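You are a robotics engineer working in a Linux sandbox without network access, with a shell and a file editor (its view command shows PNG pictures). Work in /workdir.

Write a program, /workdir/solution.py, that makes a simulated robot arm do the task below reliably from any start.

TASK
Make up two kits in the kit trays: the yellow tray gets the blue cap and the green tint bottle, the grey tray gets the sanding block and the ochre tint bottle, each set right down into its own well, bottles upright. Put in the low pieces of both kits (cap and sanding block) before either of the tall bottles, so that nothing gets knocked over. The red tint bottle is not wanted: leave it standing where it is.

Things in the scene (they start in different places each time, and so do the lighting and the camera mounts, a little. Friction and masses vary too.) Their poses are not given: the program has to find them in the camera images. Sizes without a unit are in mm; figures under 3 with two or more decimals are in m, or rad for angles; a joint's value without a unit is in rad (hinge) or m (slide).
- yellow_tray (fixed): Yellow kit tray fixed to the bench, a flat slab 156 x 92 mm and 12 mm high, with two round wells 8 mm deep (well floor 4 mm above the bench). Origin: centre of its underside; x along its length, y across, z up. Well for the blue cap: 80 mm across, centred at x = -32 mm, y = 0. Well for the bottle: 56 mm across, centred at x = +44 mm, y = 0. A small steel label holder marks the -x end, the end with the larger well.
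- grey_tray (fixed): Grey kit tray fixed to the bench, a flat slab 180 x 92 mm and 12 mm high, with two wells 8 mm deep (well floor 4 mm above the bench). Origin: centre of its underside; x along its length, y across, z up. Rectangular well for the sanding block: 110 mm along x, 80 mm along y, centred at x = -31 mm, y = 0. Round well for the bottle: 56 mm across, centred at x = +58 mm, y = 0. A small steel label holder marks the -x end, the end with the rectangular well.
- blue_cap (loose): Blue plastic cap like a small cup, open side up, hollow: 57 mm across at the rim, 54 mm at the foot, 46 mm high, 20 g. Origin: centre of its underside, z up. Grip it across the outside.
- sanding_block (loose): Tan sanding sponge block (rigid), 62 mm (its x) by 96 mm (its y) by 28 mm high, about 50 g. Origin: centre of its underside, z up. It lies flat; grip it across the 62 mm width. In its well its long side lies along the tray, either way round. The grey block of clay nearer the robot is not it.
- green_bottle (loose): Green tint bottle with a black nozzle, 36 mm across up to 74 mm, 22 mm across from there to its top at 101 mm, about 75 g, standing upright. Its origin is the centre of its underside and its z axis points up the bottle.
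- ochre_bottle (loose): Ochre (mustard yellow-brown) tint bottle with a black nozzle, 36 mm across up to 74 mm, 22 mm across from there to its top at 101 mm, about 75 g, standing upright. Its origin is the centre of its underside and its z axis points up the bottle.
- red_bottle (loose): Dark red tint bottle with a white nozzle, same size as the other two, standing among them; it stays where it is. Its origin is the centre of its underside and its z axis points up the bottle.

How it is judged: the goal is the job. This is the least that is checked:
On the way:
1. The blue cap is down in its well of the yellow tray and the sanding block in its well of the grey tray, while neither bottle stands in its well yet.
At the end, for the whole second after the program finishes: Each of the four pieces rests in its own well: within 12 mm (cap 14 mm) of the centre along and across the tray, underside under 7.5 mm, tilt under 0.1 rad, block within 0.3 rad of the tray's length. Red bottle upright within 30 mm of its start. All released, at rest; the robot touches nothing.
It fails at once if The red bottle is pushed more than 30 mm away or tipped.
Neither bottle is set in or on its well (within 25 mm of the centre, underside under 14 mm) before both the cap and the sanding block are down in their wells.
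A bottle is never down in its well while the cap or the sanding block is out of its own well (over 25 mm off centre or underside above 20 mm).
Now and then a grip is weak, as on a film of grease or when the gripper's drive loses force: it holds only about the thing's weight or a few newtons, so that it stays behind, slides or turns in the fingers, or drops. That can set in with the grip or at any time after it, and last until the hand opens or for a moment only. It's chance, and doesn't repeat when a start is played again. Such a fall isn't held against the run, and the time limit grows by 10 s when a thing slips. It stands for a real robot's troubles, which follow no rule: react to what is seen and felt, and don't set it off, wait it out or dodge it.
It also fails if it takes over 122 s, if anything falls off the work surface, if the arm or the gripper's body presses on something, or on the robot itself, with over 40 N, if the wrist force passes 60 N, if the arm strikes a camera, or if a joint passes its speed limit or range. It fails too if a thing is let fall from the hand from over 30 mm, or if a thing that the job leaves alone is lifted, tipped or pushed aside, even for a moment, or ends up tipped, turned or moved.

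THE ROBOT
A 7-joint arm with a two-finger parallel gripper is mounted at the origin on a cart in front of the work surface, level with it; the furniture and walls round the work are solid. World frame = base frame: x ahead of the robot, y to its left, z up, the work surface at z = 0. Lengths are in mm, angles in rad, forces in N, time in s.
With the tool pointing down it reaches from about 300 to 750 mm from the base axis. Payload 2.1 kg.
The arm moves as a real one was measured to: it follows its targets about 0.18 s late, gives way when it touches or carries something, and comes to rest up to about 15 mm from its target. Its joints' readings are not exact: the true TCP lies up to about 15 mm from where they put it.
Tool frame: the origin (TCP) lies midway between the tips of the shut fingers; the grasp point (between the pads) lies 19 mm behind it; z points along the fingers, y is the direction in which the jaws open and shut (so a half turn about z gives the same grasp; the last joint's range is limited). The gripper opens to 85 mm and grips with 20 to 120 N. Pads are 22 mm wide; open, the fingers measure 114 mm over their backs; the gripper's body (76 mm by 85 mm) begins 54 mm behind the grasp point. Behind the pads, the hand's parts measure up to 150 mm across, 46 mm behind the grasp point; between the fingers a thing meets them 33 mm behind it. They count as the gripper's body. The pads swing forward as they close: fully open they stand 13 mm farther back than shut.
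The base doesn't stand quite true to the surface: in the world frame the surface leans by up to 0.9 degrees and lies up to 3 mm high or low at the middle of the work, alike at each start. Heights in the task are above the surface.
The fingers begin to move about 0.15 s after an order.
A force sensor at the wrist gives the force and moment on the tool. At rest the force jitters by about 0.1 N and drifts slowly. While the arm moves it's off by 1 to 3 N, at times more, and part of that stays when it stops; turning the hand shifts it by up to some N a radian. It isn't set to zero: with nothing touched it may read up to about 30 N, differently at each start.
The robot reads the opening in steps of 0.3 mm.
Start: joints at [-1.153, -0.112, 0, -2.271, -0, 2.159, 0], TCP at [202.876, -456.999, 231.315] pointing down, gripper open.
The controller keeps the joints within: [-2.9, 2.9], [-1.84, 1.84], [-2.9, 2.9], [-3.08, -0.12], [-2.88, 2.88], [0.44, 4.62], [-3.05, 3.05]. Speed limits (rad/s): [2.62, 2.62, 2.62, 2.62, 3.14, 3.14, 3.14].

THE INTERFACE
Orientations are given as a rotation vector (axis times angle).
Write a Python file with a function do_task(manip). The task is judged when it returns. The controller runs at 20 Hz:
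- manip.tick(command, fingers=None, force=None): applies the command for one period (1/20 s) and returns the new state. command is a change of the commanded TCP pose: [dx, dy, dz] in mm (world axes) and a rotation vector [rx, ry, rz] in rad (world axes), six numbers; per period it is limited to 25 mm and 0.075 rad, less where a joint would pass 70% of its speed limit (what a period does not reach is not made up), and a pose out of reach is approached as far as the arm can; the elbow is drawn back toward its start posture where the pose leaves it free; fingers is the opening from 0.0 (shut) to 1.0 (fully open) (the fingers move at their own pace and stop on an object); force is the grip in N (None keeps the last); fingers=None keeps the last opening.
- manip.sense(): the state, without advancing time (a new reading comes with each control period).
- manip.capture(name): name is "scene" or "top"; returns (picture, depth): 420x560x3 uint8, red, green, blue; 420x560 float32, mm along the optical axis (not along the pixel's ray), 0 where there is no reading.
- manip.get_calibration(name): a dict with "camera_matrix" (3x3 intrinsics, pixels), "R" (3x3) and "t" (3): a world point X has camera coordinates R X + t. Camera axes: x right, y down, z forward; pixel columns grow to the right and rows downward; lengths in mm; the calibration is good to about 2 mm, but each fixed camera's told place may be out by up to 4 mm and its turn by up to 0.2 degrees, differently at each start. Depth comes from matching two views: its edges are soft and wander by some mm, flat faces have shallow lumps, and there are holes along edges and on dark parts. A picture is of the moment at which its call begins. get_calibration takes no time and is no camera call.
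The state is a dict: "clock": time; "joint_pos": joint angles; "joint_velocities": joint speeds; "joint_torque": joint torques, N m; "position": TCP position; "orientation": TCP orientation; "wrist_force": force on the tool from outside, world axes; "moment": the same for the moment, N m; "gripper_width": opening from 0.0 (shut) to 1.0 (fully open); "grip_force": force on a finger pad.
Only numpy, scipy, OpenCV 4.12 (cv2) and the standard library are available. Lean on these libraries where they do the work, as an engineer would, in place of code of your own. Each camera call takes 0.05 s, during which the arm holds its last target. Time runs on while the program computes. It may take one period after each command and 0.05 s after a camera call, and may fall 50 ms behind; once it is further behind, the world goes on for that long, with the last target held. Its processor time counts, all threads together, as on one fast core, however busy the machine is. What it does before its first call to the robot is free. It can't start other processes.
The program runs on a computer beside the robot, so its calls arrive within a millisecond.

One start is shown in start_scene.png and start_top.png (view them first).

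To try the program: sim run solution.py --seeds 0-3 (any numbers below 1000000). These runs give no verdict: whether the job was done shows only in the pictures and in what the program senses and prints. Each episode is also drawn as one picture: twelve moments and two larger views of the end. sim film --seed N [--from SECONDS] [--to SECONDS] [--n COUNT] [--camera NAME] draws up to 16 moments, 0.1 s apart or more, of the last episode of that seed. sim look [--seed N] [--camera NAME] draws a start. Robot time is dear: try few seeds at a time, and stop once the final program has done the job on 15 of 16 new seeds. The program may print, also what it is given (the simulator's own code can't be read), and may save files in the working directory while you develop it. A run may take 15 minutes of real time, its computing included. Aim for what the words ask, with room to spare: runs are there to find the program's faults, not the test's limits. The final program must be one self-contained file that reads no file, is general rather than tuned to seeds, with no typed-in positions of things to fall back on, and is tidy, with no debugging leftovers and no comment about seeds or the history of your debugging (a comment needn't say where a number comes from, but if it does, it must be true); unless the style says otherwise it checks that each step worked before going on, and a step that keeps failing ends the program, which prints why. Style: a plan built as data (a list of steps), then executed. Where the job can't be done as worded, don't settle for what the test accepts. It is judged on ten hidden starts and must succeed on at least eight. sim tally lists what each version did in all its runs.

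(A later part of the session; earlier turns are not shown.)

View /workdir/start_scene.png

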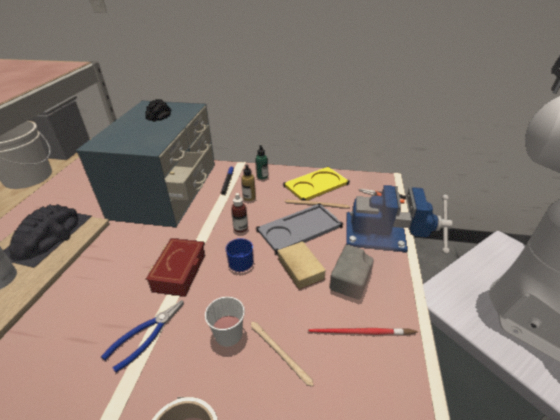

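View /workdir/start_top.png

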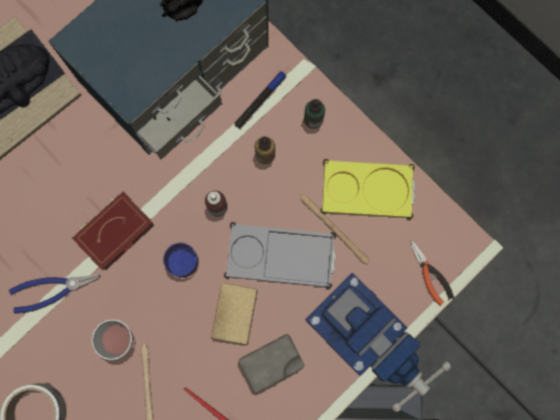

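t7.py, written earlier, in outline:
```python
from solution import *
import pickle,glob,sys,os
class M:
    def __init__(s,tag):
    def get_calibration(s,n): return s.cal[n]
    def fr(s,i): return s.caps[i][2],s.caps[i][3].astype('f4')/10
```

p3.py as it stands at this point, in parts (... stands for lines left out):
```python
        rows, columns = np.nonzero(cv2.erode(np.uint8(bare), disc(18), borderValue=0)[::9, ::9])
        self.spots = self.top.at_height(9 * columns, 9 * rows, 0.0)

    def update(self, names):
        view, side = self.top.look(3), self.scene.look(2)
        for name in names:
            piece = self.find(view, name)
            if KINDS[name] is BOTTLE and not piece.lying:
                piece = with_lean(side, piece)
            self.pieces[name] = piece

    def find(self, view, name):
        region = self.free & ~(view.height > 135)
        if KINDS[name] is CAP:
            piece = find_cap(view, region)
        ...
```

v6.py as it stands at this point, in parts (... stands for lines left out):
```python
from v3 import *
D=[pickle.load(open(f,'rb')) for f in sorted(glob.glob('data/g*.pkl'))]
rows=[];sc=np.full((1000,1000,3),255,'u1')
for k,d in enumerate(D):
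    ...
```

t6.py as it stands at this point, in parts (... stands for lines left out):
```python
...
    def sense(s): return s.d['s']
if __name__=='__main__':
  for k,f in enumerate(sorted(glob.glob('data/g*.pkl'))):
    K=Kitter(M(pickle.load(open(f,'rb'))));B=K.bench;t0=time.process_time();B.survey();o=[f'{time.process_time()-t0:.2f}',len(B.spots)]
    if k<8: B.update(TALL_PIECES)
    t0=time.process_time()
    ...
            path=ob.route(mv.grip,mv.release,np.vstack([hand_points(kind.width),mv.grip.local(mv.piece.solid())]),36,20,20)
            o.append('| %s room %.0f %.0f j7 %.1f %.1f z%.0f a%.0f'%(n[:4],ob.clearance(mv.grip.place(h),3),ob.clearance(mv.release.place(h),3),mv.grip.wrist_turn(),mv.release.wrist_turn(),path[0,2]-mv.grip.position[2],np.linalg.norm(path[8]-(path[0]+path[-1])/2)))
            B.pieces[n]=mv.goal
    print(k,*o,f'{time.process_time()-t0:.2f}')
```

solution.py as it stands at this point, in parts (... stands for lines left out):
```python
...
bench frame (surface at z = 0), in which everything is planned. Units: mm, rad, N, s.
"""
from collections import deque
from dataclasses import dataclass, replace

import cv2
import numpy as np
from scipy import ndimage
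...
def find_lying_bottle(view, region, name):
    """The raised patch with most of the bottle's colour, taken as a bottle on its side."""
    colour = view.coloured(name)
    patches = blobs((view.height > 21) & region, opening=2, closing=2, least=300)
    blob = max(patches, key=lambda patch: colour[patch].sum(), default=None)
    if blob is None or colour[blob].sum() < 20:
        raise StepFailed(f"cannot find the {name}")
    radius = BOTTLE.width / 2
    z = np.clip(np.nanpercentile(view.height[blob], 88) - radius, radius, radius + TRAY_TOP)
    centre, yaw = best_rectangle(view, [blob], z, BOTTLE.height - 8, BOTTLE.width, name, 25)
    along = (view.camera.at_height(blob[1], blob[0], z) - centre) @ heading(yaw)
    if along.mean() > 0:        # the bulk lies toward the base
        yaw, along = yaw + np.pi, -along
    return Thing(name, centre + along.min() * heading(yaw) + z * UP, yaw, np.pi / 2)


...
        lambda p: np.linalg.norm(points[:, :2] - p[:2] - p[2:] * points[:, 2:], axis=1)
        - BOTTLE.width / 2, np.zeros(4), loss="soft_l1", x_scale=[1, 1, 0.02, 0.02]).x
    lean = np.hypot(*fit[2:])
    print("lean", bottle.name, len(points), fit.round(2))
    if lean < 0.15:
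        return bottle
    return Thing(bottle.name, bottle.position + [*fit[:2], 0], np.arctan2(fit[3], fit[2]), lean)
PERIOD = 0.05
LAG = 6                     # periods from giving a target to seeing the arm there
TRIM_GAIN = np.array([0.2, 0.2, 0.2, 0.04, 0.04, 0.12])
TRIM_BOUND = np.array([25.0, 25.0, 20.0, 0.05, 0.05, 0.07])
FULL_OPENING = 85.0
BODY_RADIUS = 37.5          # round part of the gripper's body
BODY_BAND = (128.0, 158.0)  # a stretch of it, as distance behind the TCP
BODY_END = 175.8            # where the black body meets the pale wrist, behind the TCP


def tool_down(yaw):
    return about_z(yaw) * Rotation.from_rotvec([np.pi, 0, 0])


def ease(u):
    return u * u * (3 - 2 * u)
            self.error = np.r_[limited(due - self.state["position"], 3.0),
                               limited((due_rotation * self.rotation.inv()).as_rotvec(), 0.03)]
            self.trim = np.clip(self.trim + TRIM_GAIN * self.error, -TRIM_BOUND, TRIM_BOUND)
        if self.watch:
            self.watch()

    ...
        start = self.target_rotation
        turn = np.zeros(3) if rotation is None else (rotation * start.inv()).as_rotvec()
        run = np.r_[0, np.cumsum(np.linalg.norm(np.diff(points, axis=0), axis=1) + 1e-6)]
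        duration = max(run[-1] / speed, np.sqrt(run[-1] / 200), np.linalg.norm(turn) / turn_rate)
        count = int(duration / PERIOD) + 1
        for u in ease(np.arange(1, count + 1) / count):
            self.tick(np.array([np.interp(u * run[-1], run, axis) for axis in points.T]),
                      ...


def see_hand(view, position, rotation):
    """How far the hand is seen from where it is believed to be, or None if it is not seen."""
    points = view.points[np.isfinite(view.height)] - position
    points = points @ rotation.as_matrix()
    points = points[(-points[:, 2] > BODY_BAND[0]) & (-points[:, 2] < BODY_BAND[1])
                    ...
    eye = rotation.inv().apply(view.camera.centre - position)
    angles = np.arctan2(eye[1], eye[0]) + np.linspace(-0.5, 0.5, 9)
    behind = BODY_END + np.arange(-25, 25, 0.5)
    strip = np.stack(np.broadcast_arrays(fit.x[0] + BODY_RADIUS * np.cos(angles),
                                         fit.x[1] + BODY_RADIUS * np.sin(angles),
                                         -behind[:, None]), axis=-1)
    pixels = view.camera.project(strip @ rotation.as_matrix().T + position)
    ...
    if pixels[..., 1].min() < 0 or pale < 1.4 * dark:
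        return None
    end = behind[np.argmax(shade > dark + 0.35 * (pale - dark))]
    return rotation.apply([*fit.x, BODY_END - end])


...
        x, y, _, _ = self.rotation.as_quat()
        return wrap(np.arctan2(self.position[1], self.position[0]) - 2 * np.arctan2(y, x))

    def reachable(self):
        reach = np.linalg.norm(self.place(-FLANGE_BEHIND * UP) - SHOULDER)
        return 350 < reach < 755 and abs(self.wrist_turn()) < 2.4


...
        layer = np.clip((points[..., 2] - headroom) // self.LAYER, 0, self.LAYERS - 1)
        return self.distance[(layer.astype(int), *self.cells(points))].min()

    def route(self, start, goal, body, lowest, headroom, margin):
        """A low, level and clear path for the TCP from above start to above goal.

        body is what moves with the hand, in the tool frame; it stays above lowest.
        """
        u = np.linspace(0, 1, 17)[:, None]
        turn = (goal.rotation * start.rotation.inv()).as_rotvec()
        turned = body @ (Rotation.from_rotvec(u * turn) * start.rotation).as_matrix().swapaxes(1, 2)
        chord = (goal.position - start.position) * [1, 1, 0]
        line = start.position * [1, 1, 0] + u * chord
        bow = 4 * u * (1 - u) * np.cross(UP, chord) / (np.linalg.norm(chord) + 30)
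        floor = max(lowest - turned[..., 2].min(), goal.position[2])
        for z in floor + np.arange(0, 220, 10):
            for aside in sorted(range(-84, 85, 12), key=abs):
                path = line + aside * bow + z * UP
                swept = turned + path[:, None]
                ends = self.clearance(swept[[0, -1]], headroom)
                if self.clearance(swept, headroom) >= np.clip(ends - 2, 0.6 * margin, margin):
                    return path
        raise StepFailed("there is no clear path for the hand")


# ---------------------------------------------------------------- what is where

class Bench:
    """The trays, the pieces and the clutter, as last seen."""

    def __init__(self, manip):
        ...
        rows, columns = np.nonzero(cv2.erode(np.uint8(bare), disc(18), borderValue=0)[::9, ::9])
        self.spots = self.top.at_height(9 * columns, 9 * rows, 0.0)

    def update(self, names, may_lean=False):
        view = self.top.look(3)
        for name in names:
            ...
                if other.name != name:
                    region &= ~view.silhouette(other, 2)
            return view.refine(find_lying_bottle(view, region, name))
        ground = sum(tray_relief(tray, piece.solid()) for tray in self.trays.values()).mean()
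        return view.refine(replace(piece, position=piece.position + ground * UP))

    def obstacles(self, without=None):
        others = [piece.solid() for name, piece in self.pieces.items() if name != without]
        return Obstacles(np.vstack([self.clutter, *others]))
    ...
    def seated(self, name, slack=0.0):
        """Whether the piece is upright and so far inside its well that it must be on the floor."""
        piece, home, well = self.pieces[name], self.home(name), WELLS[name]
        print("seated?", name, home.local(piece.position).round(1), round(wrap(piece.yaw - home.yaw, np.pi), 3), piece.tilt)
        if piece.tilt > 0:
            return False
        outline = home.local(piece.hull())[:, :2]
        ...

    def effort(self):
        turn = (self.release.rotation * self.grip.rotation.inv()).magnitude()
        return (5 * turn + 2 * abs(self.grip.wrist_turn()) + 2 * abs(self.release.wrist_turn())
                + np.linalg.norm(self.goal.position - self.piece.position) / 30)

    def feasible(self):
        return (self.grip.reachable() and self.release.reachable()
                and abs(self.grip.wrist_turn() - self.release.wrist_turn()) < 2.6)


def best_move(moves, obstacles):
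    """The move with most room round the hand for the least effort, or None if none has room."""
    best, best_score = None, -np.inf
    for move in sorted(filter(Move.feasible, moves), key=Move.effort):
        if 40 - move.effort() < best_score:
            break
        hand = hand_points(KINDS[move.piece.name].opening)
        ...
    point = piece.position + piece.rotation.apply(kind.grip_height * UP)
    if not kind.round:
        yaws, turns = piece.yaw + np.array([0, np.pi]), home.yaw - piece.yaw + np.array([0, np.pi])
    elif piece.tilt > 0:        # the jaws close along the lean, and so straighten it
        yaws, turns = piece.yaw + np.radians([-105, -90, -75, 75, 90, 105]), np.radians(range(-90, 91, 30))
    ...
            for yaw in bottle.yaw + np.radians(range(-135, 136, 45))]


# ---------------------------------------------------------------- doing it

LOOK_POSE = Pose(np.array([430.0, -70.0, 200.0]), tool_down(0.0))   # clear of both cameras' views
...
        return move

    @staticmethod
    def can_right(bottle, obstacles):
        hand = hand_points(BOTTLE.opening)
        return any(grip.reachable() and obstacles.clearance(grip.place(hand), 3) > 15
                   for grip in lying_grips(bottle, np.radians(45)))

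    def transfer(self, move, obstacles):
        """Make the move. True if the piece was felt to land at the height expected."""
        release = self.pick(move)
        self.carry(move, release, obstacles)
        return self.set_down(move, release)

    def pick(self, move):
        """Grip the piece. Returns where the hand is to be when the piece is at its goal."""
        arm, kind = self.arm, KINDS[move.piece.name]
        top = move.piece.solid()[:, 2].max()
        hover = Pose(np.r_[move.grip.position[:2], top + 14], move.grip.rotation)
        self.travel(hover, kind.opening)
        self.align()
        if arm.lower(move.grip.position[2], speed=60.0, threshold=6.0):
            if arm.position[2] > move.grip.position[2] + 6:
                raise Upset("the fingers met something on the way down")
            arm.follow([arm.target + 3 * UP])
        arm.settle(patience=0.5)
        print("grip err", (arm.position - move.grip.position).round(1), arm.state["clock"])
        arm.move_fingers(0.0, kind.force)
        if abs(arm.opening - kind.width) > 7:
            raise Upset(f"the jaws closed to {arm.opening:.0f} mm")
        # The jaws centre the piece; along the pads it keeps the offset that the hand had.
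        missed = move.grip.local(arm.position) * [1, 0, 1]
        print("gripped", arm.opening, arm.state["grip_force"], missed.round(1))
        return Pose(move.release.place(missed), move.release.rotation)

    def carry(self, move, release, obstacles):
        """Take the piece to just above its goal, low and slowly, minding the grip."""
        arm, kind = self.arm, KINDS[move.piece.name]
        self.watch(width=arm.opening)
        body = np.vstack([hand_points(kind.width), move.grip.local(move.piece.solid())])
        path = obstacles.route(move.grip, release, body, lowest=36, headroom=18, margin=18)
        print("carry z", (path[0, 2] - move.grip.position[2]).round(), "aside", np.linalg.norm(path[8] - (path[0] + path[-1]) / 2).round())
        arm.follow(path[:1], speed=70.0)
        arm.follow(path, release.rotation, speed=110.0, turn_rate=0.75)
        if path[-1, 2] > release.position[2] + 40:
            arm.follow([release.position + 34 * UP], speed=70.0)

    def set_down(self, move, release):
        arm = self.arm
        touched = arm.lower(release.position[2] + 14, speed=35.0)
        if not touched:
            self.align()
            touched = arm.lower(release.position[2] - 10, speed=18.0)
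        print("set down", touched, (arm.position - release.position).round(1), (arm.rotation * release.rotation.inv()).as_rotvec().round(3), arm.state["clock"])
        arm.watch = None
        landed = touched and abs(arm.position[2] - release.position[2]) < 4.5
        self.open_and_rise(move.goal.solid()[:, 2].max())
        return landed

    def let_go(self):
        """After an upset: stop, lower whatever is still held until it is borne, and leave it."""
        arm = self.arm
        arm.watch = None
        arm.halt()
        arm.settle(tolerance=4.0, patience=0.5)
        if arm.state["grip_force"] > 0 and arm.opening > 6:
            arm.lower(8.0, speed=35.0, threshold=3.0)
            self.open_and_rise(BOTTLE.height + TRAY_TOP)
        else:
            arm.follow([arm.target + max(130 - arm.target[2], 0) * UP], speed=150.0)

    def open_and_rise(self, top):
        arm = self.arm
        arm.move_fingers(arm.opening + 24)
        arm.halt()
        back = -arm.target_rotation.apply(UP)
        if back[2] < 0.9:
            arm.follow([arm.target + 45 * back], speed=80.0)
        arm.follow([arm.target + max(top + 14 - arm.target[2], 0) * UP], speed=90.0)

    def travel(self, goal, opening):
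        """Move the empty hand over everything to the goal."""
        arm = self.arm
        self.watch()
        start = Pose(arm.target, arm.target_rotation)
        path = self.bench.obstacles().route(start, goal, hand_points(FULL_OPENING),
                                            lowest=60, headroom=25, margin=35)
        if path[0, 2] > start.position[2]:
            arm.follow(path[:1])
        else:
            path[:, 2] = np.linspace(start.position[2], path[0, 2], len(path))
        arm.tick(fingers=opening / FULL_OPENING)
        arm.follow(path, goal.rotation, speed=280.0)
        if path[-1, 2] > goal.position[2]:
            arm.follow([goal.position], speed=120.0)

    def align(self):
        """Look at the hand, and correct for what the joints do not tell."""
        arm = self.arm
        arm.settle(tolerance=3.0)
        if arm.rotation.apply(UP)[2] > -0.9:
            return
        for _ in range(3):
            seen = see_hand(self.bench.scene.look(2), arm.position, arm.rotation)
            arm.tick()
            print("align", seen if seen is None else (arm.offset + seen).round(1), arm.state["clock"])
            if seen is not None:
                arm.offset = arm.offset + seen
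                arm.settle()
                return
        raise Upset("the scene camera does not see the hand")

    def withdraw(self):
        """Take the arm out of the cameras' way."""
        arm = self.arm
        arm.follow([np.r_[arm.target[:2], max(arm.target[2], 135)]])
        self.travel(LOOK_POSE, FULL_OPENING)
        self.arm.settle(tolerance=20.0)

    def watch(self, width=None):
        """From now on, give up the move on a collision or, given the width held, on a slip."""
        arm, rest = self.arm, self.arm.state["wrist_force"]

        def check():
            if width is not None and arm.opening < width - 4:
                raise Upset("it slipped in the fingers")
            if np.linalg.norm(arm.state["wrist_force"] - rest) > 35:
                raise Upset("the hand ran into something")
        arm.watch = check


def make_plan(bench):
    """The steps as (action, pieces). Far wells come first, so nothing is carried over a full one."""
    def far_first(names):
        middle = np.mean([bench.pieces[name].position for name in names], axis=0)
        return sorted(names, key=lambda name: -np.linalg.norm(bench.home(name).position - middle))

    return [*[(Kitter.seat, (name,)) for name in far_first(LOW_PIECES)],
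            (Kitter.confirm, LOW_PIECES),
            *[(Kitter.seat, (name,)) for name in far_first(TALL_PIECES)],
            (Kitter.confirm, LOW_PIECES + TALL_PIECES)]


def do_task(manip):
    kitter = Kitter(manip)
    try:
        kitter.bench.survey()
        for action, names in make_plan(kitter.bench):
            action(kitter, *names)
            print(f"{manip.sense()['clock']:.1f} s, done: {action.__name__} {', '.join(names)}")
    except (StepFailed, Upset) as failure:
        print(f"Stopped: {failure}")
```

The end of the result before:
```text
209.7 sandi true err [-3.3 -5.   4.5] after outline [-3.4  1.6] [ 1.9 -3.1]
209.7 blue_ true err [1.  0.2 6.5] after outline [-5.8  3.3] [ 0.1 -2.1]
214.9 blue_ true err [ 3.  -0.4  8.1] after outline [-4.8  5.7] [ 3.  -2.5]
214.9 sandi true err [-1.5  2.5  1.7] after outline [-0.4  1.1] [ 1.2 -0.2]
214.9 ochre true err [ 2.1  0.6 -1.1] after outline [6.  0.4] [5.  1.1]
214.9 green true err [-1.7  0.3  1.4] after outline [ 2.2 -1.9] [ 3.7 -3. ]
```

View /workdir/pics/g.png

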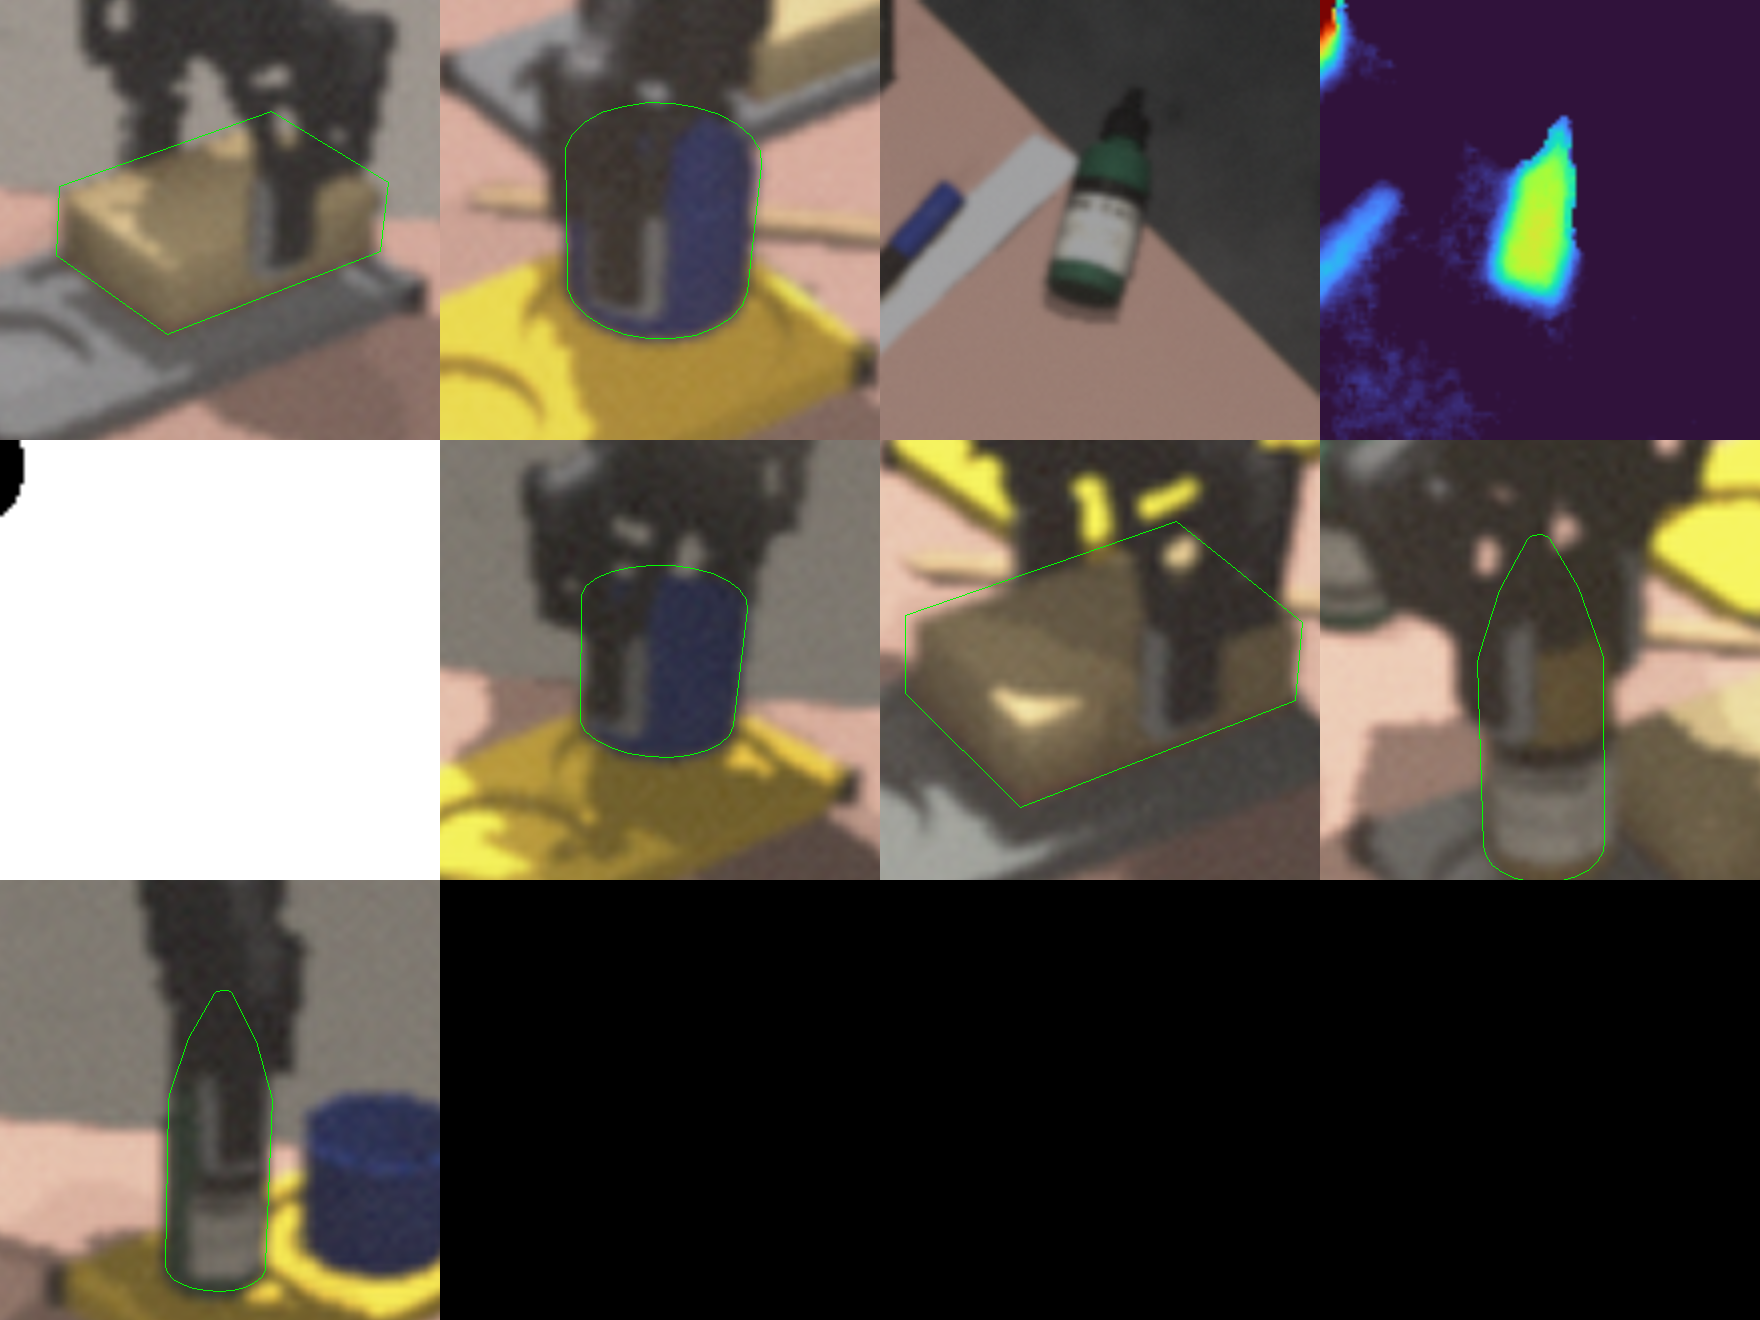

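```bash
cd /workdir; cat > t8.py <<'E'
from t7 import *
ims=[]
for f in sorted(glob.glob('logs/*_c2.pkl')):
    m=M(f[:-7]);B=Bench(m);B.survey();k=7;print(f)
    while k<len(m.caps)-1:
        if not(m.caps[k][0]==m.caps[k+1][0]=='scene'): k+=1;continue
        st=[l[0] for l in m.log if l[0]['clock']<=m.caps[k][1]][-1];p=st['position'];R=Rotation.from_rotvec(st['orientation']);v=View(B.scene,[m.fr(k),m.fr(k+1)]);k+=2
        if p[2]>150: continue
        e=see_hand(v,p,R);P=R.inv().apply(v.points[np.isfinite(v.height)]-p-e);o=[]
        d=(p-B.scene.centre)*[1,1,0];d/=np.linalg.norm(d);l=np.cross(UP,d)
        for lo,hi,r in((128,142,37.5),(150,168,37.5),(192,212,44),(290,320,44)):
            Q=P[(-P[:,2]>lo)&(-P[:,2]<hi)&(np.hypot(P[:,0],P[:,1])<r+8),:2]
            c=R.apply([*least_squares(lambda c:np.linalg.norm(Q-c,axis=1)-r,np.zeros(2),loss='cauchy').x,0]) if len(Q)>20 else UP*np.nan;o.append(np.array([c@d,c@l]))
        Q=P[(-P[:,2]>85)&(-P[:,2]<105)&(abs(P[:,1])<22)&(abs(P[:,0])<30)]
        print(p.round(),e,*o,'palm x %.1f'%np.median(Q[:,0]),'xdir',np.array([R.apply([1,0,0])@d]))
        if len(ims)<18:
            S=6;im=cv2.resize(v.frames[0][0][...,::-1],None,fx=S,fy=S,interpolation=cv2.INTER_CUBIC);w=st['gripper_width']*42.5;t=-13*(w/42.5)**2.6
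            for sg in(1,-1):
                px=B.scene.project(p+e+R.apply(box_corners(22,7,-37)+[0,sg*(w+3.5),t]))*S+2.5;cv2.polylines(im,[cv2.convexHull(px).astype('i4')],True,(0,255,0))
            u,w=(B.scene.project(p+UP*30)*S).astype(int);ims.append(im[w-150:w+150,u-200:u+200])
cv2.imwrite('pics/g.png',np.vstack([np.hstack(ims[i:i+4]) for i in range(0,16,4)]))
E
python3 t8.py
```

View /workdir/pics/g.png

```text
logs/r209.7_c2.pkl
[340. 307.  41.] [-1.1  2.6 -2. ] [ 0.3 -0. ] [-0.1 -0.2] [0.2 0.6] [2.5 1.9] palm x -16.7 xdir [0.9]
[551.  23.  29.] [-0.2  6.5 -6.5] [ 0.7 -1.8] [-0.2  0.6] [-2.6 -4.8] [nan nan] palm x -15.9 xdir [0.7]
[409. 368.  67.] [-2.2  2.7 -4. ] [0.  0.1] [-0.1 -0. ] [0.2 1.2] [3.  1.8] palm x -17.3 xdir [0.7]
[406. 216.  72.] [-1.8  3.1 -4. ] [-0.1 -0.3] [ 0.4 -0. ] [-0.1  0.6] [3.1 2.4] palm x -16.5 xdir [0.3]
[442. 179.  40.] [-1.5  3.2 -4. ] [ 0.2 -0.6] [0.2 0.3] [-0.4 -0. ] [2.2 2.1] palm x -17.3 xdir [0.3]
[677. 161. 119.] [-0.8  7.2 -7.4] [-0.1  0.9] [-0.  -0.6] [1.  1.1] [nan nan] palm x 18.3 xdir [-0.3]
logs/r214.9_c2.pkl
[325. 300.  60.] [-4.8  0.8 -2. ] [0.1 0. ] [-0.1  0.4] [1.1 0.1] [2.9 1.6] palm x -16.6 xdir [0.4]
[392. 225.  69.] [-4.1  2.5 -3.5] [ 0.1 -0.2] [-0.  -0.4] [0.8 0.4] [3.1 0.5] palm x -18.1 xdir [0.6]
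[558.  33.  39.] [-4.2  4.2 -5. ] [0.9 0.7] [-0.2 -0.4] [-0.6 -0.9] [nan nan] palm x -17.1 xdir [0.6]
[418. 374.  47.] [-5.3  2.1 -3.6] [-0.1  0.5] [ 0.2 -0.7] [1.3 0.2] [3.7 0.8] palm x -16.7 xdir [1.]
[425. 184.  31.] [-4.4  1.6 -3.5] [ 0.1 -1.1] [-0.1  0.5] [1.1 3.7] [2.7 0.1] palm x 15.3 xdir [-0.6]
[688. 157. 120.] [-3.8  5.9 -6.9] [0.6 2.1] [ 0.2 -1.5] [1.5 0.6] [nan nan] palm x -16.0 xdir [0.7]
[432. 268.  78.] [-4.9  1.4 -4.5] [0.4 0.2] [-0.5 -0.1] [0.2 0.9] [2.8 1.3] palm x -16.7 xdir [0.7]
[597. 237. 121.] [-4.2  4.7 -7. ] [-0.3 -0.3] [0.2 0.1] [ 1. -1.] [ 0.7 -1.9] palm x 14.8 xdir [-0.2]
Traceback (most recent call last):
  File "/workdir/t8.py", line 9, in <module>
    e=see_hand(v,p,R);P=R.inv().apply(v.points[np.isfinite(v.height)]-p-e);o=[]
                                      ~~~~~~~~~~~~~~~~~~~~~~~~~~~~~~~~~^~
TypeError: unsupported operand type(s) for -: 'float' and 'NoneType'
```

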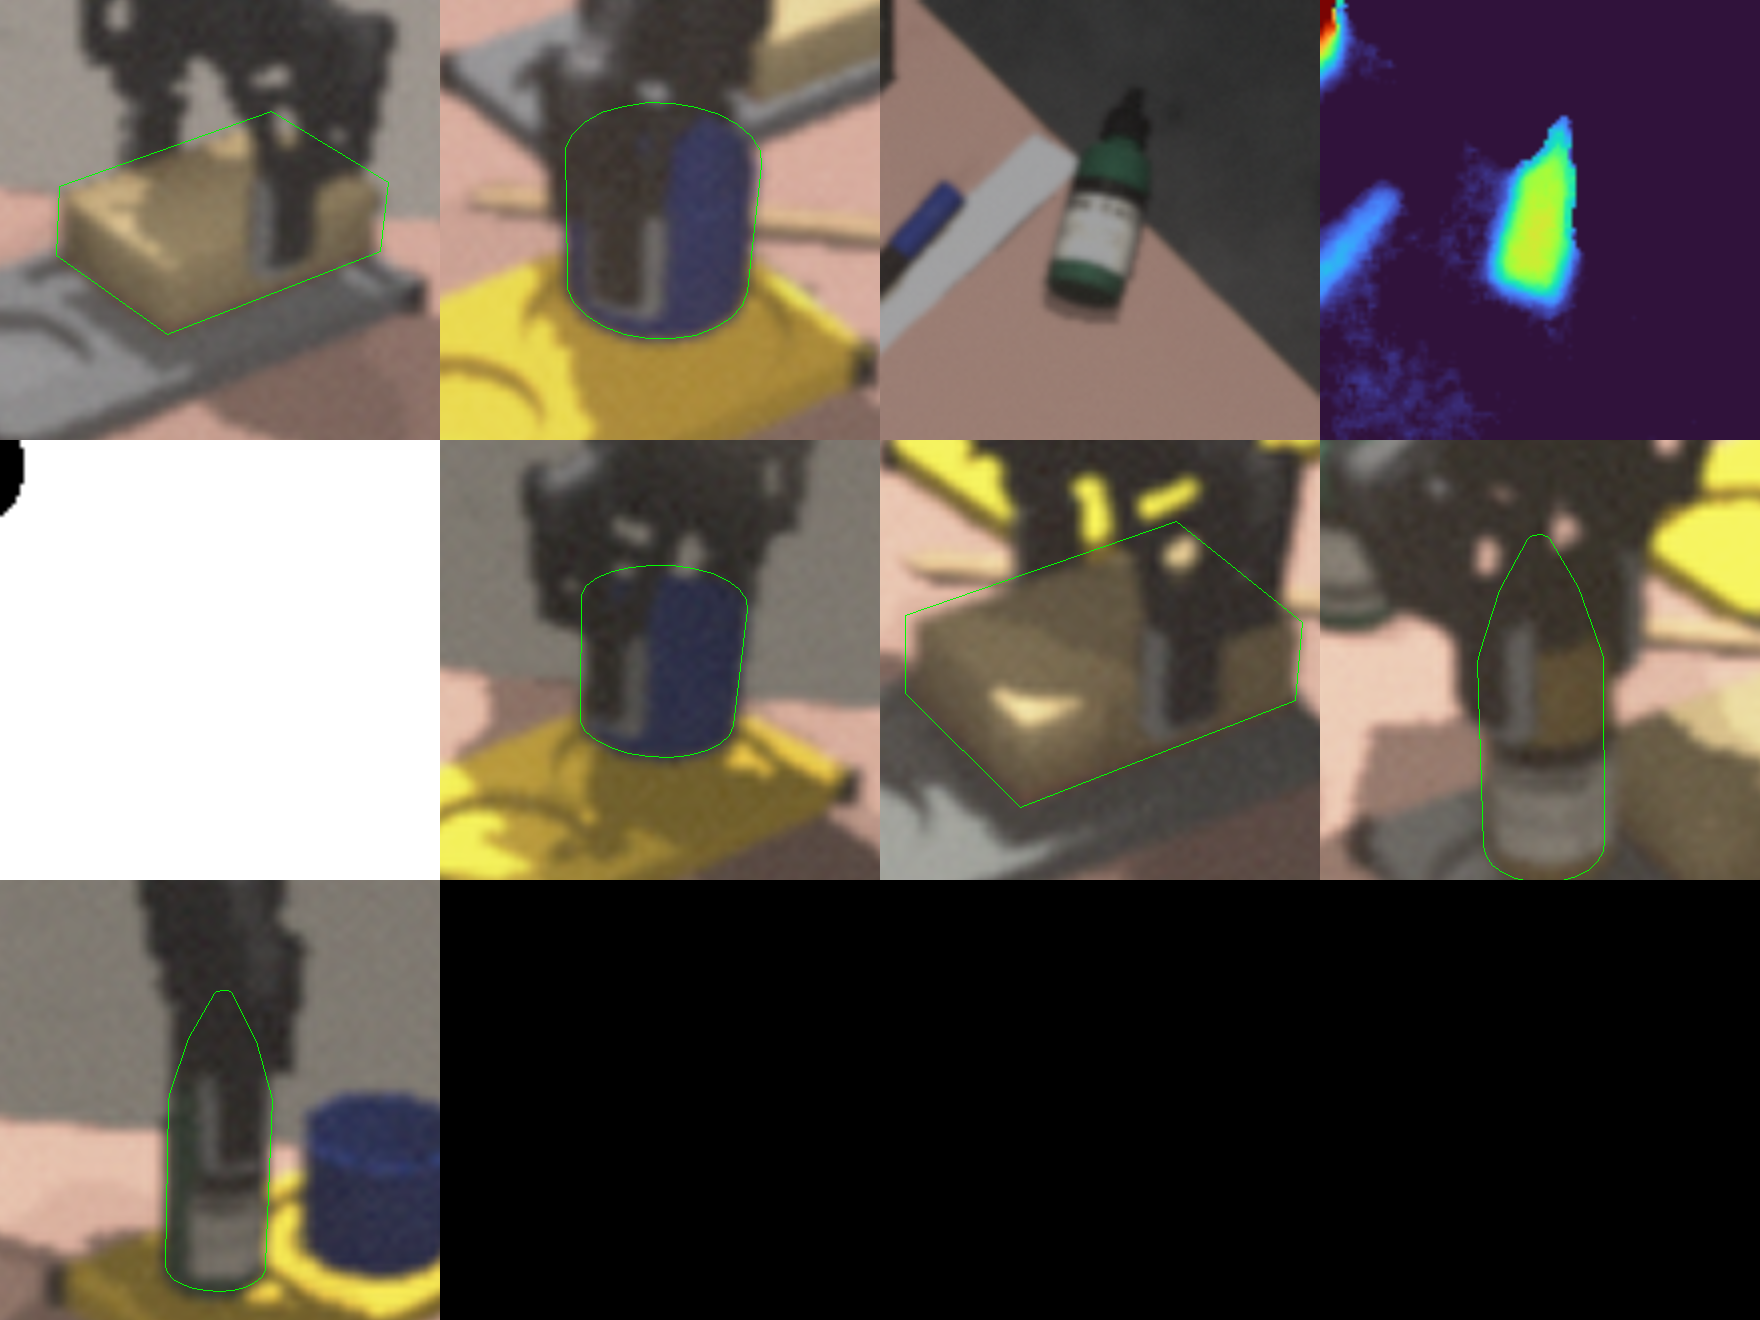

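```bash
cd /workdir; python3 - <<'E'
exec(open('ed.py').read())
# hand measurement
between("BODY_END = 175.8","\n\n\ndef tool_down",'''BODY_END = 171.0            # where the black body meets the pale wrist, behind the TCP
BODY_END_RADIUS = 28.0
HAND_LEAN = np.array([-2.7, 0.3, 0.0])  # of the fingertips from under the body, pointing down''')
rep('''fit.x[0] + BODY_RADIUS * np.cos''','''fit.x[0] + BODY_END_RADIUS * np.cos''')
rep('''fit.x[1] + BODY_RADIUS * np.sin''','''fit.x[1] + BODY_END_RADIUS * np.sin''')
rep('''    """How far the hand is seen from where it is believed to be, or None if it is not seen."""
''','''    """How far the TCP is seen from where it is believed to be, or None if the hand is not seen.

    A circle fitted to the gripper's body gives the place; its upper edge gives the height.
    """
''')
rep("return rotation.apply([*fit.x, BODY_END - end])","return rotation.apply([*fit.x, BODY_END - end]) + HAND_LEAN")
# trim
rep("TRIM_BOUND = np.array([25.0, 25.0, 20.0, 0.05, 0.05, 0.07])","TRIM_BOUND = np.array([50.0, 50.0, 40.0, 0.4, 0.4, 0.4])")
between("        if trim:\n","        if self.watch",'''        if trim:
            twist = (due_rotation * self.rotation.inv()).as_rotvec()
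            self.error = np.r_[limited(due - self.state["position"], 3.0), limited(twist, 0.03)]
            gross = np.r_[np.zeros(3), limited(twist - self.error[3:], 0.05)]
            self.trim = np.clip(self.trim + TRIM_GAIN * self.error + 0.12 * gross,
                                -TRIM_BOUND, TRIM_BOUND)
''')
rep('''        duration = max(run[-1] / speed, np.sqrt(run[-1] / 200), np.linalg.norm(turn) / turn_rate)
''','''        duration = max(run[-1] / speed, np.sqrt(run[-1] / 200), np.linalg.norm(turn) / turn_rate,
                       np.linalg.norm(turn[:2]) / TILT_RATE)
''')
rep("FULL_OPENING = 85.0\n","TILT_RATE = 0.45            # tilting the hand asks much of the wrist joints\nFULL_OPENING = 85.0\n")
# perception
rep("opening=2, closing=2, least=300)","opening=2, closing=2, least=200)")
rep("BOTTLE.height - 8, BOTTLE.width, name, 25)","BOTTLE.height - 12, BOTTLE.width, name, 32)")
rep("    return Thing(name, centre + along.min() * heading(yaw) + z * UP, yaw, np.pi / 2)","    return view.refine(Thing(name, centre + along.min() * heading(yaw) + z * UP, yaw, np.pi / 2))")
rep('''    print("lean", bottle.name, len(points), fit.round(2))\n''','')
rep('''        ground = sum(tray_relief(tray, piece.solid()) for tray in self.trays.values()).mean()
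        return view.refine(replace(piece, position=piece.position + ground * UP))
''','''        relief = sum(tray_relief(tray, piece.solid()) for tray in self.trays.values())
        ground = np.percentile(relief, [60, 70, 80]).mean()
        return view.refine(replace(piece, position=piece.position + ground * UP))
''')
between("    def update(self","    def find(",'''    def update(self, names):
        view = self.top.look(3)
        for name in names:
            self.pieces[name] = self.find(view, name)

    def check_lean(self, name):
        if KINDS[name] is BOTTLE and not self.pieces[name].lying:
            self.pieces[name] = with_lean(self.scene.look(4), self.pieces[name])

''')
between("    def obstacles(self","    def home(",'''    def obstacles(self, without=None, put_away=()):
        """What is in the way; the pieces in put_away are taken to be in their wells."""
        others = [self.home(name) if name in put_away else piece
                  for name, piece in self.pieces.items() if name != without]
        return Obstacles(np.vstack([self.clutter, *[piece.solid() for piece in others]]))

''')
between('        print("seated?"','        if piece.tilt > 0:','')
# routes
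between("    def route(","\n\n# ---------------------------------------------------------------- what is where",'''    def route(self, start, goal, body, lowest, headroom, margin):
        """A low, level and clear path for the TCP from above start to above goal.

        body is what moves with the hand, in the tool frame; it stays above lowest.
        """
        u = np.linspace(0, 1, 21)[:, None]
        turn = (goal.rotation * start.rotation.inv()).as_rotvec()
        turned = body @ (Rotation.from_rotvec(u * turn) * start.rotation).as_matrix().swapaxes(1, 2)
        chord = (goal.position - start.position) * [1, 1, 0]
        line = start.position * [1, 1, 0] + u * chord
        aside = np.cross(UP, chord) / (np.linalg.norm(chord) + 30)
        bends = sorted(product(range(-84, 85, 14), (0, -18, 18)), key=lambda b: np.hypot(*b))
        floor = max(lowest - turned[..., 2].min(), goal.position[2])
        for z in floor + np.arange(0, 220, 10):
            level = turned + z * UP
            ends = self.clearance(level[[0, -1]] + line[[0, -1], None], headroom)
            needed = np.clip(ends - 2, 0.6 * margin, margin)
            if ends < needed:
                continue
            for bow, swerve in bends:
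                path = line + (bow * np.sin(np.pi * u) + swerve * np.sin(2 * np.pi * u)) * aside
                if all(self.clearance(level[k::4] + path[k::4, None], headroom) >= needed
                       for k in range(4)):
                    return path + z * UP
        raise StepFailed("there is no clear path for the hand")
''')
rep("from dataclasses import dataclass, replace\n","from dataclasses import dataclass, replace\nfrom itertools import permutations, product\n")
rep('''    def reachable(self):''','''    def awkwardness(self):
        """Grows as the wrist is twisted, or stretched straight by pointing away from the base."""
        outward = self.rotation.apply(UP)[:2] @ self.position[:2] / np.hypot(*self.position[:2])
        return 2 * abs(self.wrist_turn()) + 40 * max(outward - 0.4, 0)

    def reachable(self):''')
rep("350 < reach < 755","350 < reach < 765")
rep("2 * abs(self.grip.wrist_turn()) + 2 * abs(self.release.wrist_turn())","self.grip.awkwardness() + self.release.awkwardness()")
rep('''                and abs(self.grip.wrist_turn() - self.release.wrist_turn()) < 2.6)
''','''                and abs(self.grip.wrist_turn() - self.release.wrist_turn()) < 2.6)

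    def path(self, obstacles):
        """The way to carry the piece: low, so that little comes of it if it is dropped."""
        body = np.vstack([hand_points(KINDS[self.piece.name].width),
                          self.grip.local(self.piece.solid())])
        return obstacles.route(self.grip, self.release, body, lowest=34, headroom=16, margin=17)
''')
i=s.index("# ---------------------------------------------------------------- doing it")
s=s[:i].rstrip()+'''


def can_right(bottle, obstacles):
    hand = hand_points(BOTTLE.opening)
    return any(grip.reachable() and obstacles.clearance(grip.place(hand), 3) > 15
               for grip in lying_grips(bottle, np.radians(45)))


def next_move(bench, name, obstacles):
    """Into its well if the piece stands; otherwise stand it up, or turn it so that it can be."""
    piece = bench.pieces[name]
    if not piece.lying:
        move = best_move(upright_moves(piece, bench.home(name)), obstacles)
    else:
        spots = [spot for spot in bench.spots
                 if obstacles.clearance(spot, 0) > 60 and 400 < np.hypot(*spot[:2]) < 700]
        spots = sorted(spots, key=lambda spot: np.linalg.norm(spot - piece.position))[:60:4]
        move = best_move(righting_moves(piece, spots), obstacles) or best_move(
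            [turn for turn in turning_moves(piece, spots[:8]) if can_right(turn.goal, obstacles)],
            obstacles)
    if move is None:
        raise StepFailed(f"there is no room to grip the {name}")
    return move


# ---------------------------------------------------------------- doing it

LOOK_POSE = Pose(np.array([430.0, -70.0, 165.0]), tool_down(0.0))   # the arm hides nothing here
ATTEMPTS = 5


class Upset(Exception):
    """A try at moving a piece went wrong, and can be made again."""


class Kitter:
    def __init__(self, manip):
        self.bench = Bench(manip)
        self.arm = Arm(manip)

    def report(self, message):
        print(f"{self.arm.state['clock']:5.1f} s  {message}")

    # The actions of a plan.

    def seat(self, name, after=()):
        """Bring a piece into its well, looking at the result after every try.

        The pieces in after must be in their wells first; one knocked out is put back.
        """
        for _ in range(ATTEMPTS):
            self.restore(after)
            obstacles = self.bench.obstacles(without=name)
            move = next_move(self.bench, name, obstacles)
            try:
                landed = self.transfer(move, move.path(obstacles))
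            except Upset as upset:
                self.report(f"{name}: {upset}")
                self.let_go()
                landed = False
            self.withdraw()
            self.bench.update([name] if landed else KINDS)
            if not landed:
                self.bench.check_lean(name)
            along, across, _ = self.bench.home(name).local(self.bench.pieces[name].position)
            seated = self.bench.seated(name)
            self.report(f"{name} is {'in' if seated else 'not in'} its well "
                        f"({along:.1f} mm along, {across:.1f} mm across)")
            if seated:
                return
        raise StepFailed(f"the {name} is not in its well after {ATTEMPTS} tries")

    def confirm(self, *names):
        """Look whether the pieces are still in their wells, and put back any that is not."""
        self.bench.update(names)
        self.restore(names)
        self.report(f"confirmed: {', '.join(names)}")

    # Their parts.

    def restore(self, names):
        for name in names:
            if not self.bench.seated(name, slack=2.5):
                self.seat(name)

    def transfer(self, move, path):
        """Make the move. True if the piece was felt to land as low as expected."""
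        release = self.pick(move)
        self.carry(move, release, path)
        return self.set_down(move, release)

    def pick(self, move):
        """Grip the piece. Returns where the hand is to be when the piece is at its goal."""
        arm, kind = self.arm, KINDS[move.piece.name]
        top = move.piece.solid()[:, 2].max()
        self.travel(Pose(np.r_[move.grip.position[:2], top + 14], move.grip.rotation), kind.opening)
        self.align()
        if arm.lower(move.grip.position[2], speed=60.0, threshold=6.0):
            if arm.position[2] > move.grip.position[2] + 8:
                raise Upset("the fingers met something on the way down")
            arm.follow([arm.target + 3 * UP])
        arm.settle(patience=0.5)
        arm.move_fingers(0.0, kind.force)
        if abs(arm.opening - kind.width) > 7:
            raise Upset(f"the jaws closed to {arm.opening:.0f} mm")
        # The jaws centre the piece; along the pads it keeps the offset that the hand had.
        missed = move.grip.local(arm.position) * [1, 0, 1]
        return Pose(move.release.place(missed), move.release.rotation)

    def carry(self, move, release, path):
        """Take the piece to just above its goal, minding the grip all the way."""
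        arm = self.arm
        self.watch(width=arm.opening)
        arm.follow(path[:1], speed=70.0)
        if arm.state["grip_force"] < 0.5 * KINDS[move.piece.name].force:
            raise Upset(f"the grip is weak ({arm.state['grip_force']:.0f} N)")
        path = path + np.linspace(0, 1, len(path))[:, None] * (release.position - path[-1]) * [1, 1, 0]
        arm.follow(path, release.rotation, speed=110.0, turn_rate=0.75)
        if path[-1, 2] > release.position[2] + 40:
            arm.follow([release.position + 34 * UP], speed=70.0)

    def set_down(self, move, release):
        """Line up just above the rim, lower until the piece is borne, and let go."""
        arm = self.arm
        touched = arm.lower(release.position[2] + 14, speed=35.0)
        if not touched:
            self.align()
            touched = arm.lower(release.position[2] - 12, speed=18.0)
        landed = touched and arm.position[2] < release.position[2] + 4
        self.open_and_rise(move.goal.solid()[:, 2].max())
        return landed

    def let_go(self):
        """After an upset: stop, and lower whatever is still held until it is borne."""
        arm = self.arm
        self.watch()
        arm.halt()
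        arm.settle(tolerance=4.0, patience=0.5)
        if arm.state["grip_force"] > 0.5 and arm.opening > 6:
            arm.lower(8.0, speed=30.0, threshold=3.0)
            self.open_and_rise(BOTTLE.height + TRAY_TOP)

    def open_and_rise(self, top):
        arm = self.arm
        self.watch()
        arm.move_fingers(arm.opening + 24)
        arm.halt()
        back = -arm.target_rotation.apply(UP)
        if back[2] < 0.9:
            arm.follow([arm.target + 45 * back], speed=80.0)
        arm.follow([arm.target + max(top + 14 - arm.target[2], 0) * UP], speed=90.0)

    def withdraw(self):
        """Take the arm out of the cameras' way."""
        self.travel(LOOK_POSE, FULL_OPENING)
        self.arm.settle(tolerance=20.0)

    def travel(self, goal, opening):
        """Move the empty hand over everything to the goal."""
        arm = self.arm
        self.watch()
        start = Pose(arm.target, arm.target_rotation)
        path = self.bench.obstacles().route(start, goal, hand_points(FULL_OPENING),
                                            lowest=60, headroom=25, margin=35)
        if path[0, 2] > start.position[2]:
            arm.follow(path[:1])
        else:
            path[:, 2] = np.linspace(start.position[2], path[0, 2], len(path))
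        arm.tick(fingers=opening / FULL_OPENING)
        arm.follow(path, goal.rotation, speed=280.0)
        if path[-1, 2] > goal.position[2]:
            arm.follow([goal.position], speed=120.0)

    def align(self):
        """Look at the hand, and correct for what the joints do not tell."""
        arm = self.arm
        arm.settle(tolerance=3.0)
        if arm.rotation.apply(UP)[2] < -0.9:    # a slanted hand keeps the last correction
            for _ in range(3):
                seen = see_hand(self.bench.scene.look(2), arm.position, arm.rotation)
                arm.tick()
                if seen is not None:
                    arm.offset = arm.offset + seen
                    break
            else:
                self.report("the hand is not seen clearly; keeping the last correction")
        arm.settle()

    def watch(self, width=None):
        """From now on, give up the move on a collision or, given the width held, on a slip."""
        arm, rest = self.arm, self.arm.state["wrist_force"]

        def check():
            if width is not None and arm.opening < width - 4:
                raise Upset("it slipped in the fingers")
            if np.linalg.norm(arm.state["wrist_force"] - rest) > 35:
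                raise Upset("the hand ran into something")
        arm.watch = check


# ---------------------------------------------------------------- the plan

def best_order(bench, names, done=()):
    """The order in which the pieces can be carried lowest."""
    def lift(order):
        total = 0.0
        for k, name in enumerate(order):
            obstacles = bench.obstacles(without=name, put_away=done + order[:k])
            move = next_move(bench, name, obstacles)
            total += move.path(obstacles)[0, 2] - move.grip.position[2]
        return total
    return min(permutations(names), key=lift)


def make_plan(bench):
    """The steps, each an action and its arguments: both low pieces before either bottle."""
    return [*[(Kitter.seat, name) for name in best_order(bench, LOW_PIECES)],
            (Kitter.confirm, *LOW_PIECES),
            *[(Kitter.seat, name, LOW_PIECES) for name in best_order(bench, TALL_PIECES, LOW_PIECES)],
            (Kitter.confirm, *LOW_PIECES, *TALL_PIECES)]


def do_task(manip):
    kitter = Kitter(manip)
    try:
        kitter.bench.survey()
        for action, *arguments in make_plan(kitter.bench):
            action(kitter, *arguments)
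    except (StepFailed, Upset) as failure:
        kitter.report(f"stopped: {failure}")
'''
save()
E
cat > t9.py <<'E'
from t6 import *
for k,f in enumerate(sorted(glob.glob('data/g*.pkl'))):
    K=Kitter(M(pickle.load(open(f,'rb'))));B=K.bench;t0=time.process_time();B.survey();P=make_plan(B);o=[f'{time.process_time()-t0:.2f}']
    for act,n,*_ in P:
        if act is Kitter.seat:
            ob=B.obstacles(n);mv=next_move(B,n,ob);path=mv.path(ob)
            o.append('| %s y%.0f->%.0f z%.0f a%.0f'%(n[:4],mv.piece.position[1],mv.goal.position[1],path[0,2]-mv.grip.position[2],np.linalg.norm(path-np.linspace(path[0],path[-1],21),axis=1).max()))
            B.pieces[n]=mv.goal
    print(k,*o)
E
OMP_NUM_THREADS=1 python3 t9.py
cat > t8.py <<'E'
from t7 import *
for f in sorted(glob.glob('logs/*_c2.pkl')):
    m=M(f[:-7]);B=Bench(m);B.survey();k=7;print(f)
    while k<len(m.caps)-1:
        if not(m.caps[k][0]==m.caps[k+1][0]=='scene'): k+=1;continue
        st=[l[0] for l in m.log if l[0]['clock']<=m.caps[k][1]][-1];p=st['position'];R=Rotation.from_rotvec(st['orientation']);v=View(B.scene,[m.fr(k),m.fr(k+1)]);k+=2
        if p[2]<150: print(p.round(),see_hand(v,p,R))
    if '209.7' in f:
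        v=View(B.top,[m.fr(j) for j in (-3,-2,-1)]);t=B.pieces['green_bottle']=B.find(v,'green_bottle');print(t)
        try: print(next_move(B,'green_bottle',B.obstacles('green_bottle')))
        except Exception as e: print(e)
E
python3 t8.py
```

```text
0 1.24 | sand y302->28 z34 a0 | blue y390->186 z34 a12 | gree y322->261 z34 a0 | ochr y248->116 z34 a0
1 1.17 | blue y294->37 z34 a0 | sand y393->171 z34 a0 | gree y245->113 z34 a0 | ochr y152->260 z34 a16
2 1.16 | blue y305->24 z34 a0 | sand y384->178 z34 a0 | gree y161->99 z34 a0 | ochr y236->267 z34 a0
3 1.12 | sand y390->23 z54 a17 | blue y304->186 z34 a0 | gree y240->262 z34 a0 | ochr y326->112 z34 a0
4 1.18 | blue y309->34 z34 a0 | sand y388->177 z34 a0 | gree y244->109 z34 a0 | ochr y315->265 z34 a0
5 1.24 | sand y310->28 z34 a0 | blue y393->175 z34 a0 | gree y150->251 z34 a13 | ochr y240->116 z34 a0
6 1.22 | sand y308->27 z34 a0 | blue y378->182 z34 a0 | gree y164->258 z34 a36 | ochr y234->116 z34 a0
7 1.21 | blue y300->35 z34 a0 | sand y382->186 z34 a0 | gree y240->111 z34 a0 | ochr y159->275 z54 a0
8 1.19 | sand y294->30 z34 a0 | blue y384->188 z34 a0 | gree y317->263 z34 a0 | ochr y240->118 z34 a0
9 1.15 | sand y388->31 z64 a17 | blue y306->180 z34 a0 | gree y154->256 z34 a26 | ochr y244->120 z34 a0
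10 1.17 | sand y383->40 z64 a26 | blue y308->178 z34 a0 | gree y238->254 z34 a0 | ochr y320->129 z34 a0
11 1.15 | blue y304->21 z34 a0 | sand y395->174 z34 a12 | gree y243->97 z34 a0 | ochr y162->263 z34 a16
12 1.09 | blue y298->37 z34 a0 | sand y374->172 z34 a0 | gree y152->113 z34 a0 | ochr y244->261 z34 a0
13 1.16 | blue y306->35 z34 a0 | sand y380->187 z34 a0 | ochr y161->276 z34 a26 | gree y245->110 z34 a0
14 1.21 | blue y303->30 z34 a0 | sand y395->184 z34 a12 | gree y170->106 z34 a0 | ochr y244->273 z54 a12
15 1.30 | sand y386->19 z64 a13 | blue y296->172 z34 a0 | gree y322->248 z34 a0 | ochr y155->108 z34 a0
16 1.26 | sand y381->23 z64 a13 | blue y308->177 z34 a0 | gree y240->253 z34 a0 | ochr y319->112 z34 a0
17 1.28 | blue y379->30 z34 a13 | sand y306->177 z34 a0 | gree y240->106 z34 a0 | ochr y156->266 z54 a0
18 1.11 | blue y309->28 z34 a0 | sand y379->169 z34 a0 | gree y323->103 z34 a12 | ochr y239->258 z34 a0
19 1.31 | blue y395->38 z54 a17 | sand y305->184 z34 a0 | gree y244->114 z34 a0 | ochr y161->272 z34 a26
20 1.19 | blue y288->25 z34 a0 | sand y385->167 z34 a0 | gree y236->101 z34 a0 | ochr y316->256 z34 a0
21 1.21 | sand y379->30 z34 a17 | blue y307->187 z34 a0 | gree y163->262 z34 a36 | ochr y236->118 z34 a0
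22 1.27 | sand y297->32 z34 a0 | blue y384->186 z34 a0 | gree y325->262 z34 a0 | ochr y159->120 z34 a0
23 1.35 | blue y390->23 z54 a13 | sand y296->190 z34 a0 | gree y326->99 z34 a12 | ochr y232->279 z34 a12
logs/r209.7_c2.pkl
[340. 307.  41.] [-3.8  2.9 -4. ]
[551.  23.  29.] [-2.8  6.8 -5.5]
[409. 368.  67.] [-4.9  3.  -5.5]
[406. 216.  72.] [-4.5  3.4 -4. ]
[442. 179.  40.] [-4.2  3.5 -4. ]
[677. 161. 119.] [-3.5  7.5 -5.4]
Thing(name='green_bottle', position=array([708.4, 156. ,  18. ]), yaw=np.float64(6.0392340782191996), tilt=1.5707963267948966)
there is no room to grip the green_bottle
logs/r214.9_c2.pkl
[325. 300.  60.] [-7.5  1.1 -3. ]
[392. 225.  69.] [-6.8  2.8 -3.5]
[558.  33.  39.] [-6.9  4.5 -4. ]
[418. 374.  47.] [-8.   2.4 -4.6]
[425. 184.  31.] [-7.1  1.9 -3.5]
[688. 157. 120.] [-6.5  6.2 -5.4]
[432. 268.  78.] [-7.6  1.7 -4. ]
[597. 237. 121.] [-6.9  5.  -5. ]
[576. 182. 123.] None
[552. 109.  77.] [-7.3  3.5 -4.8]
```

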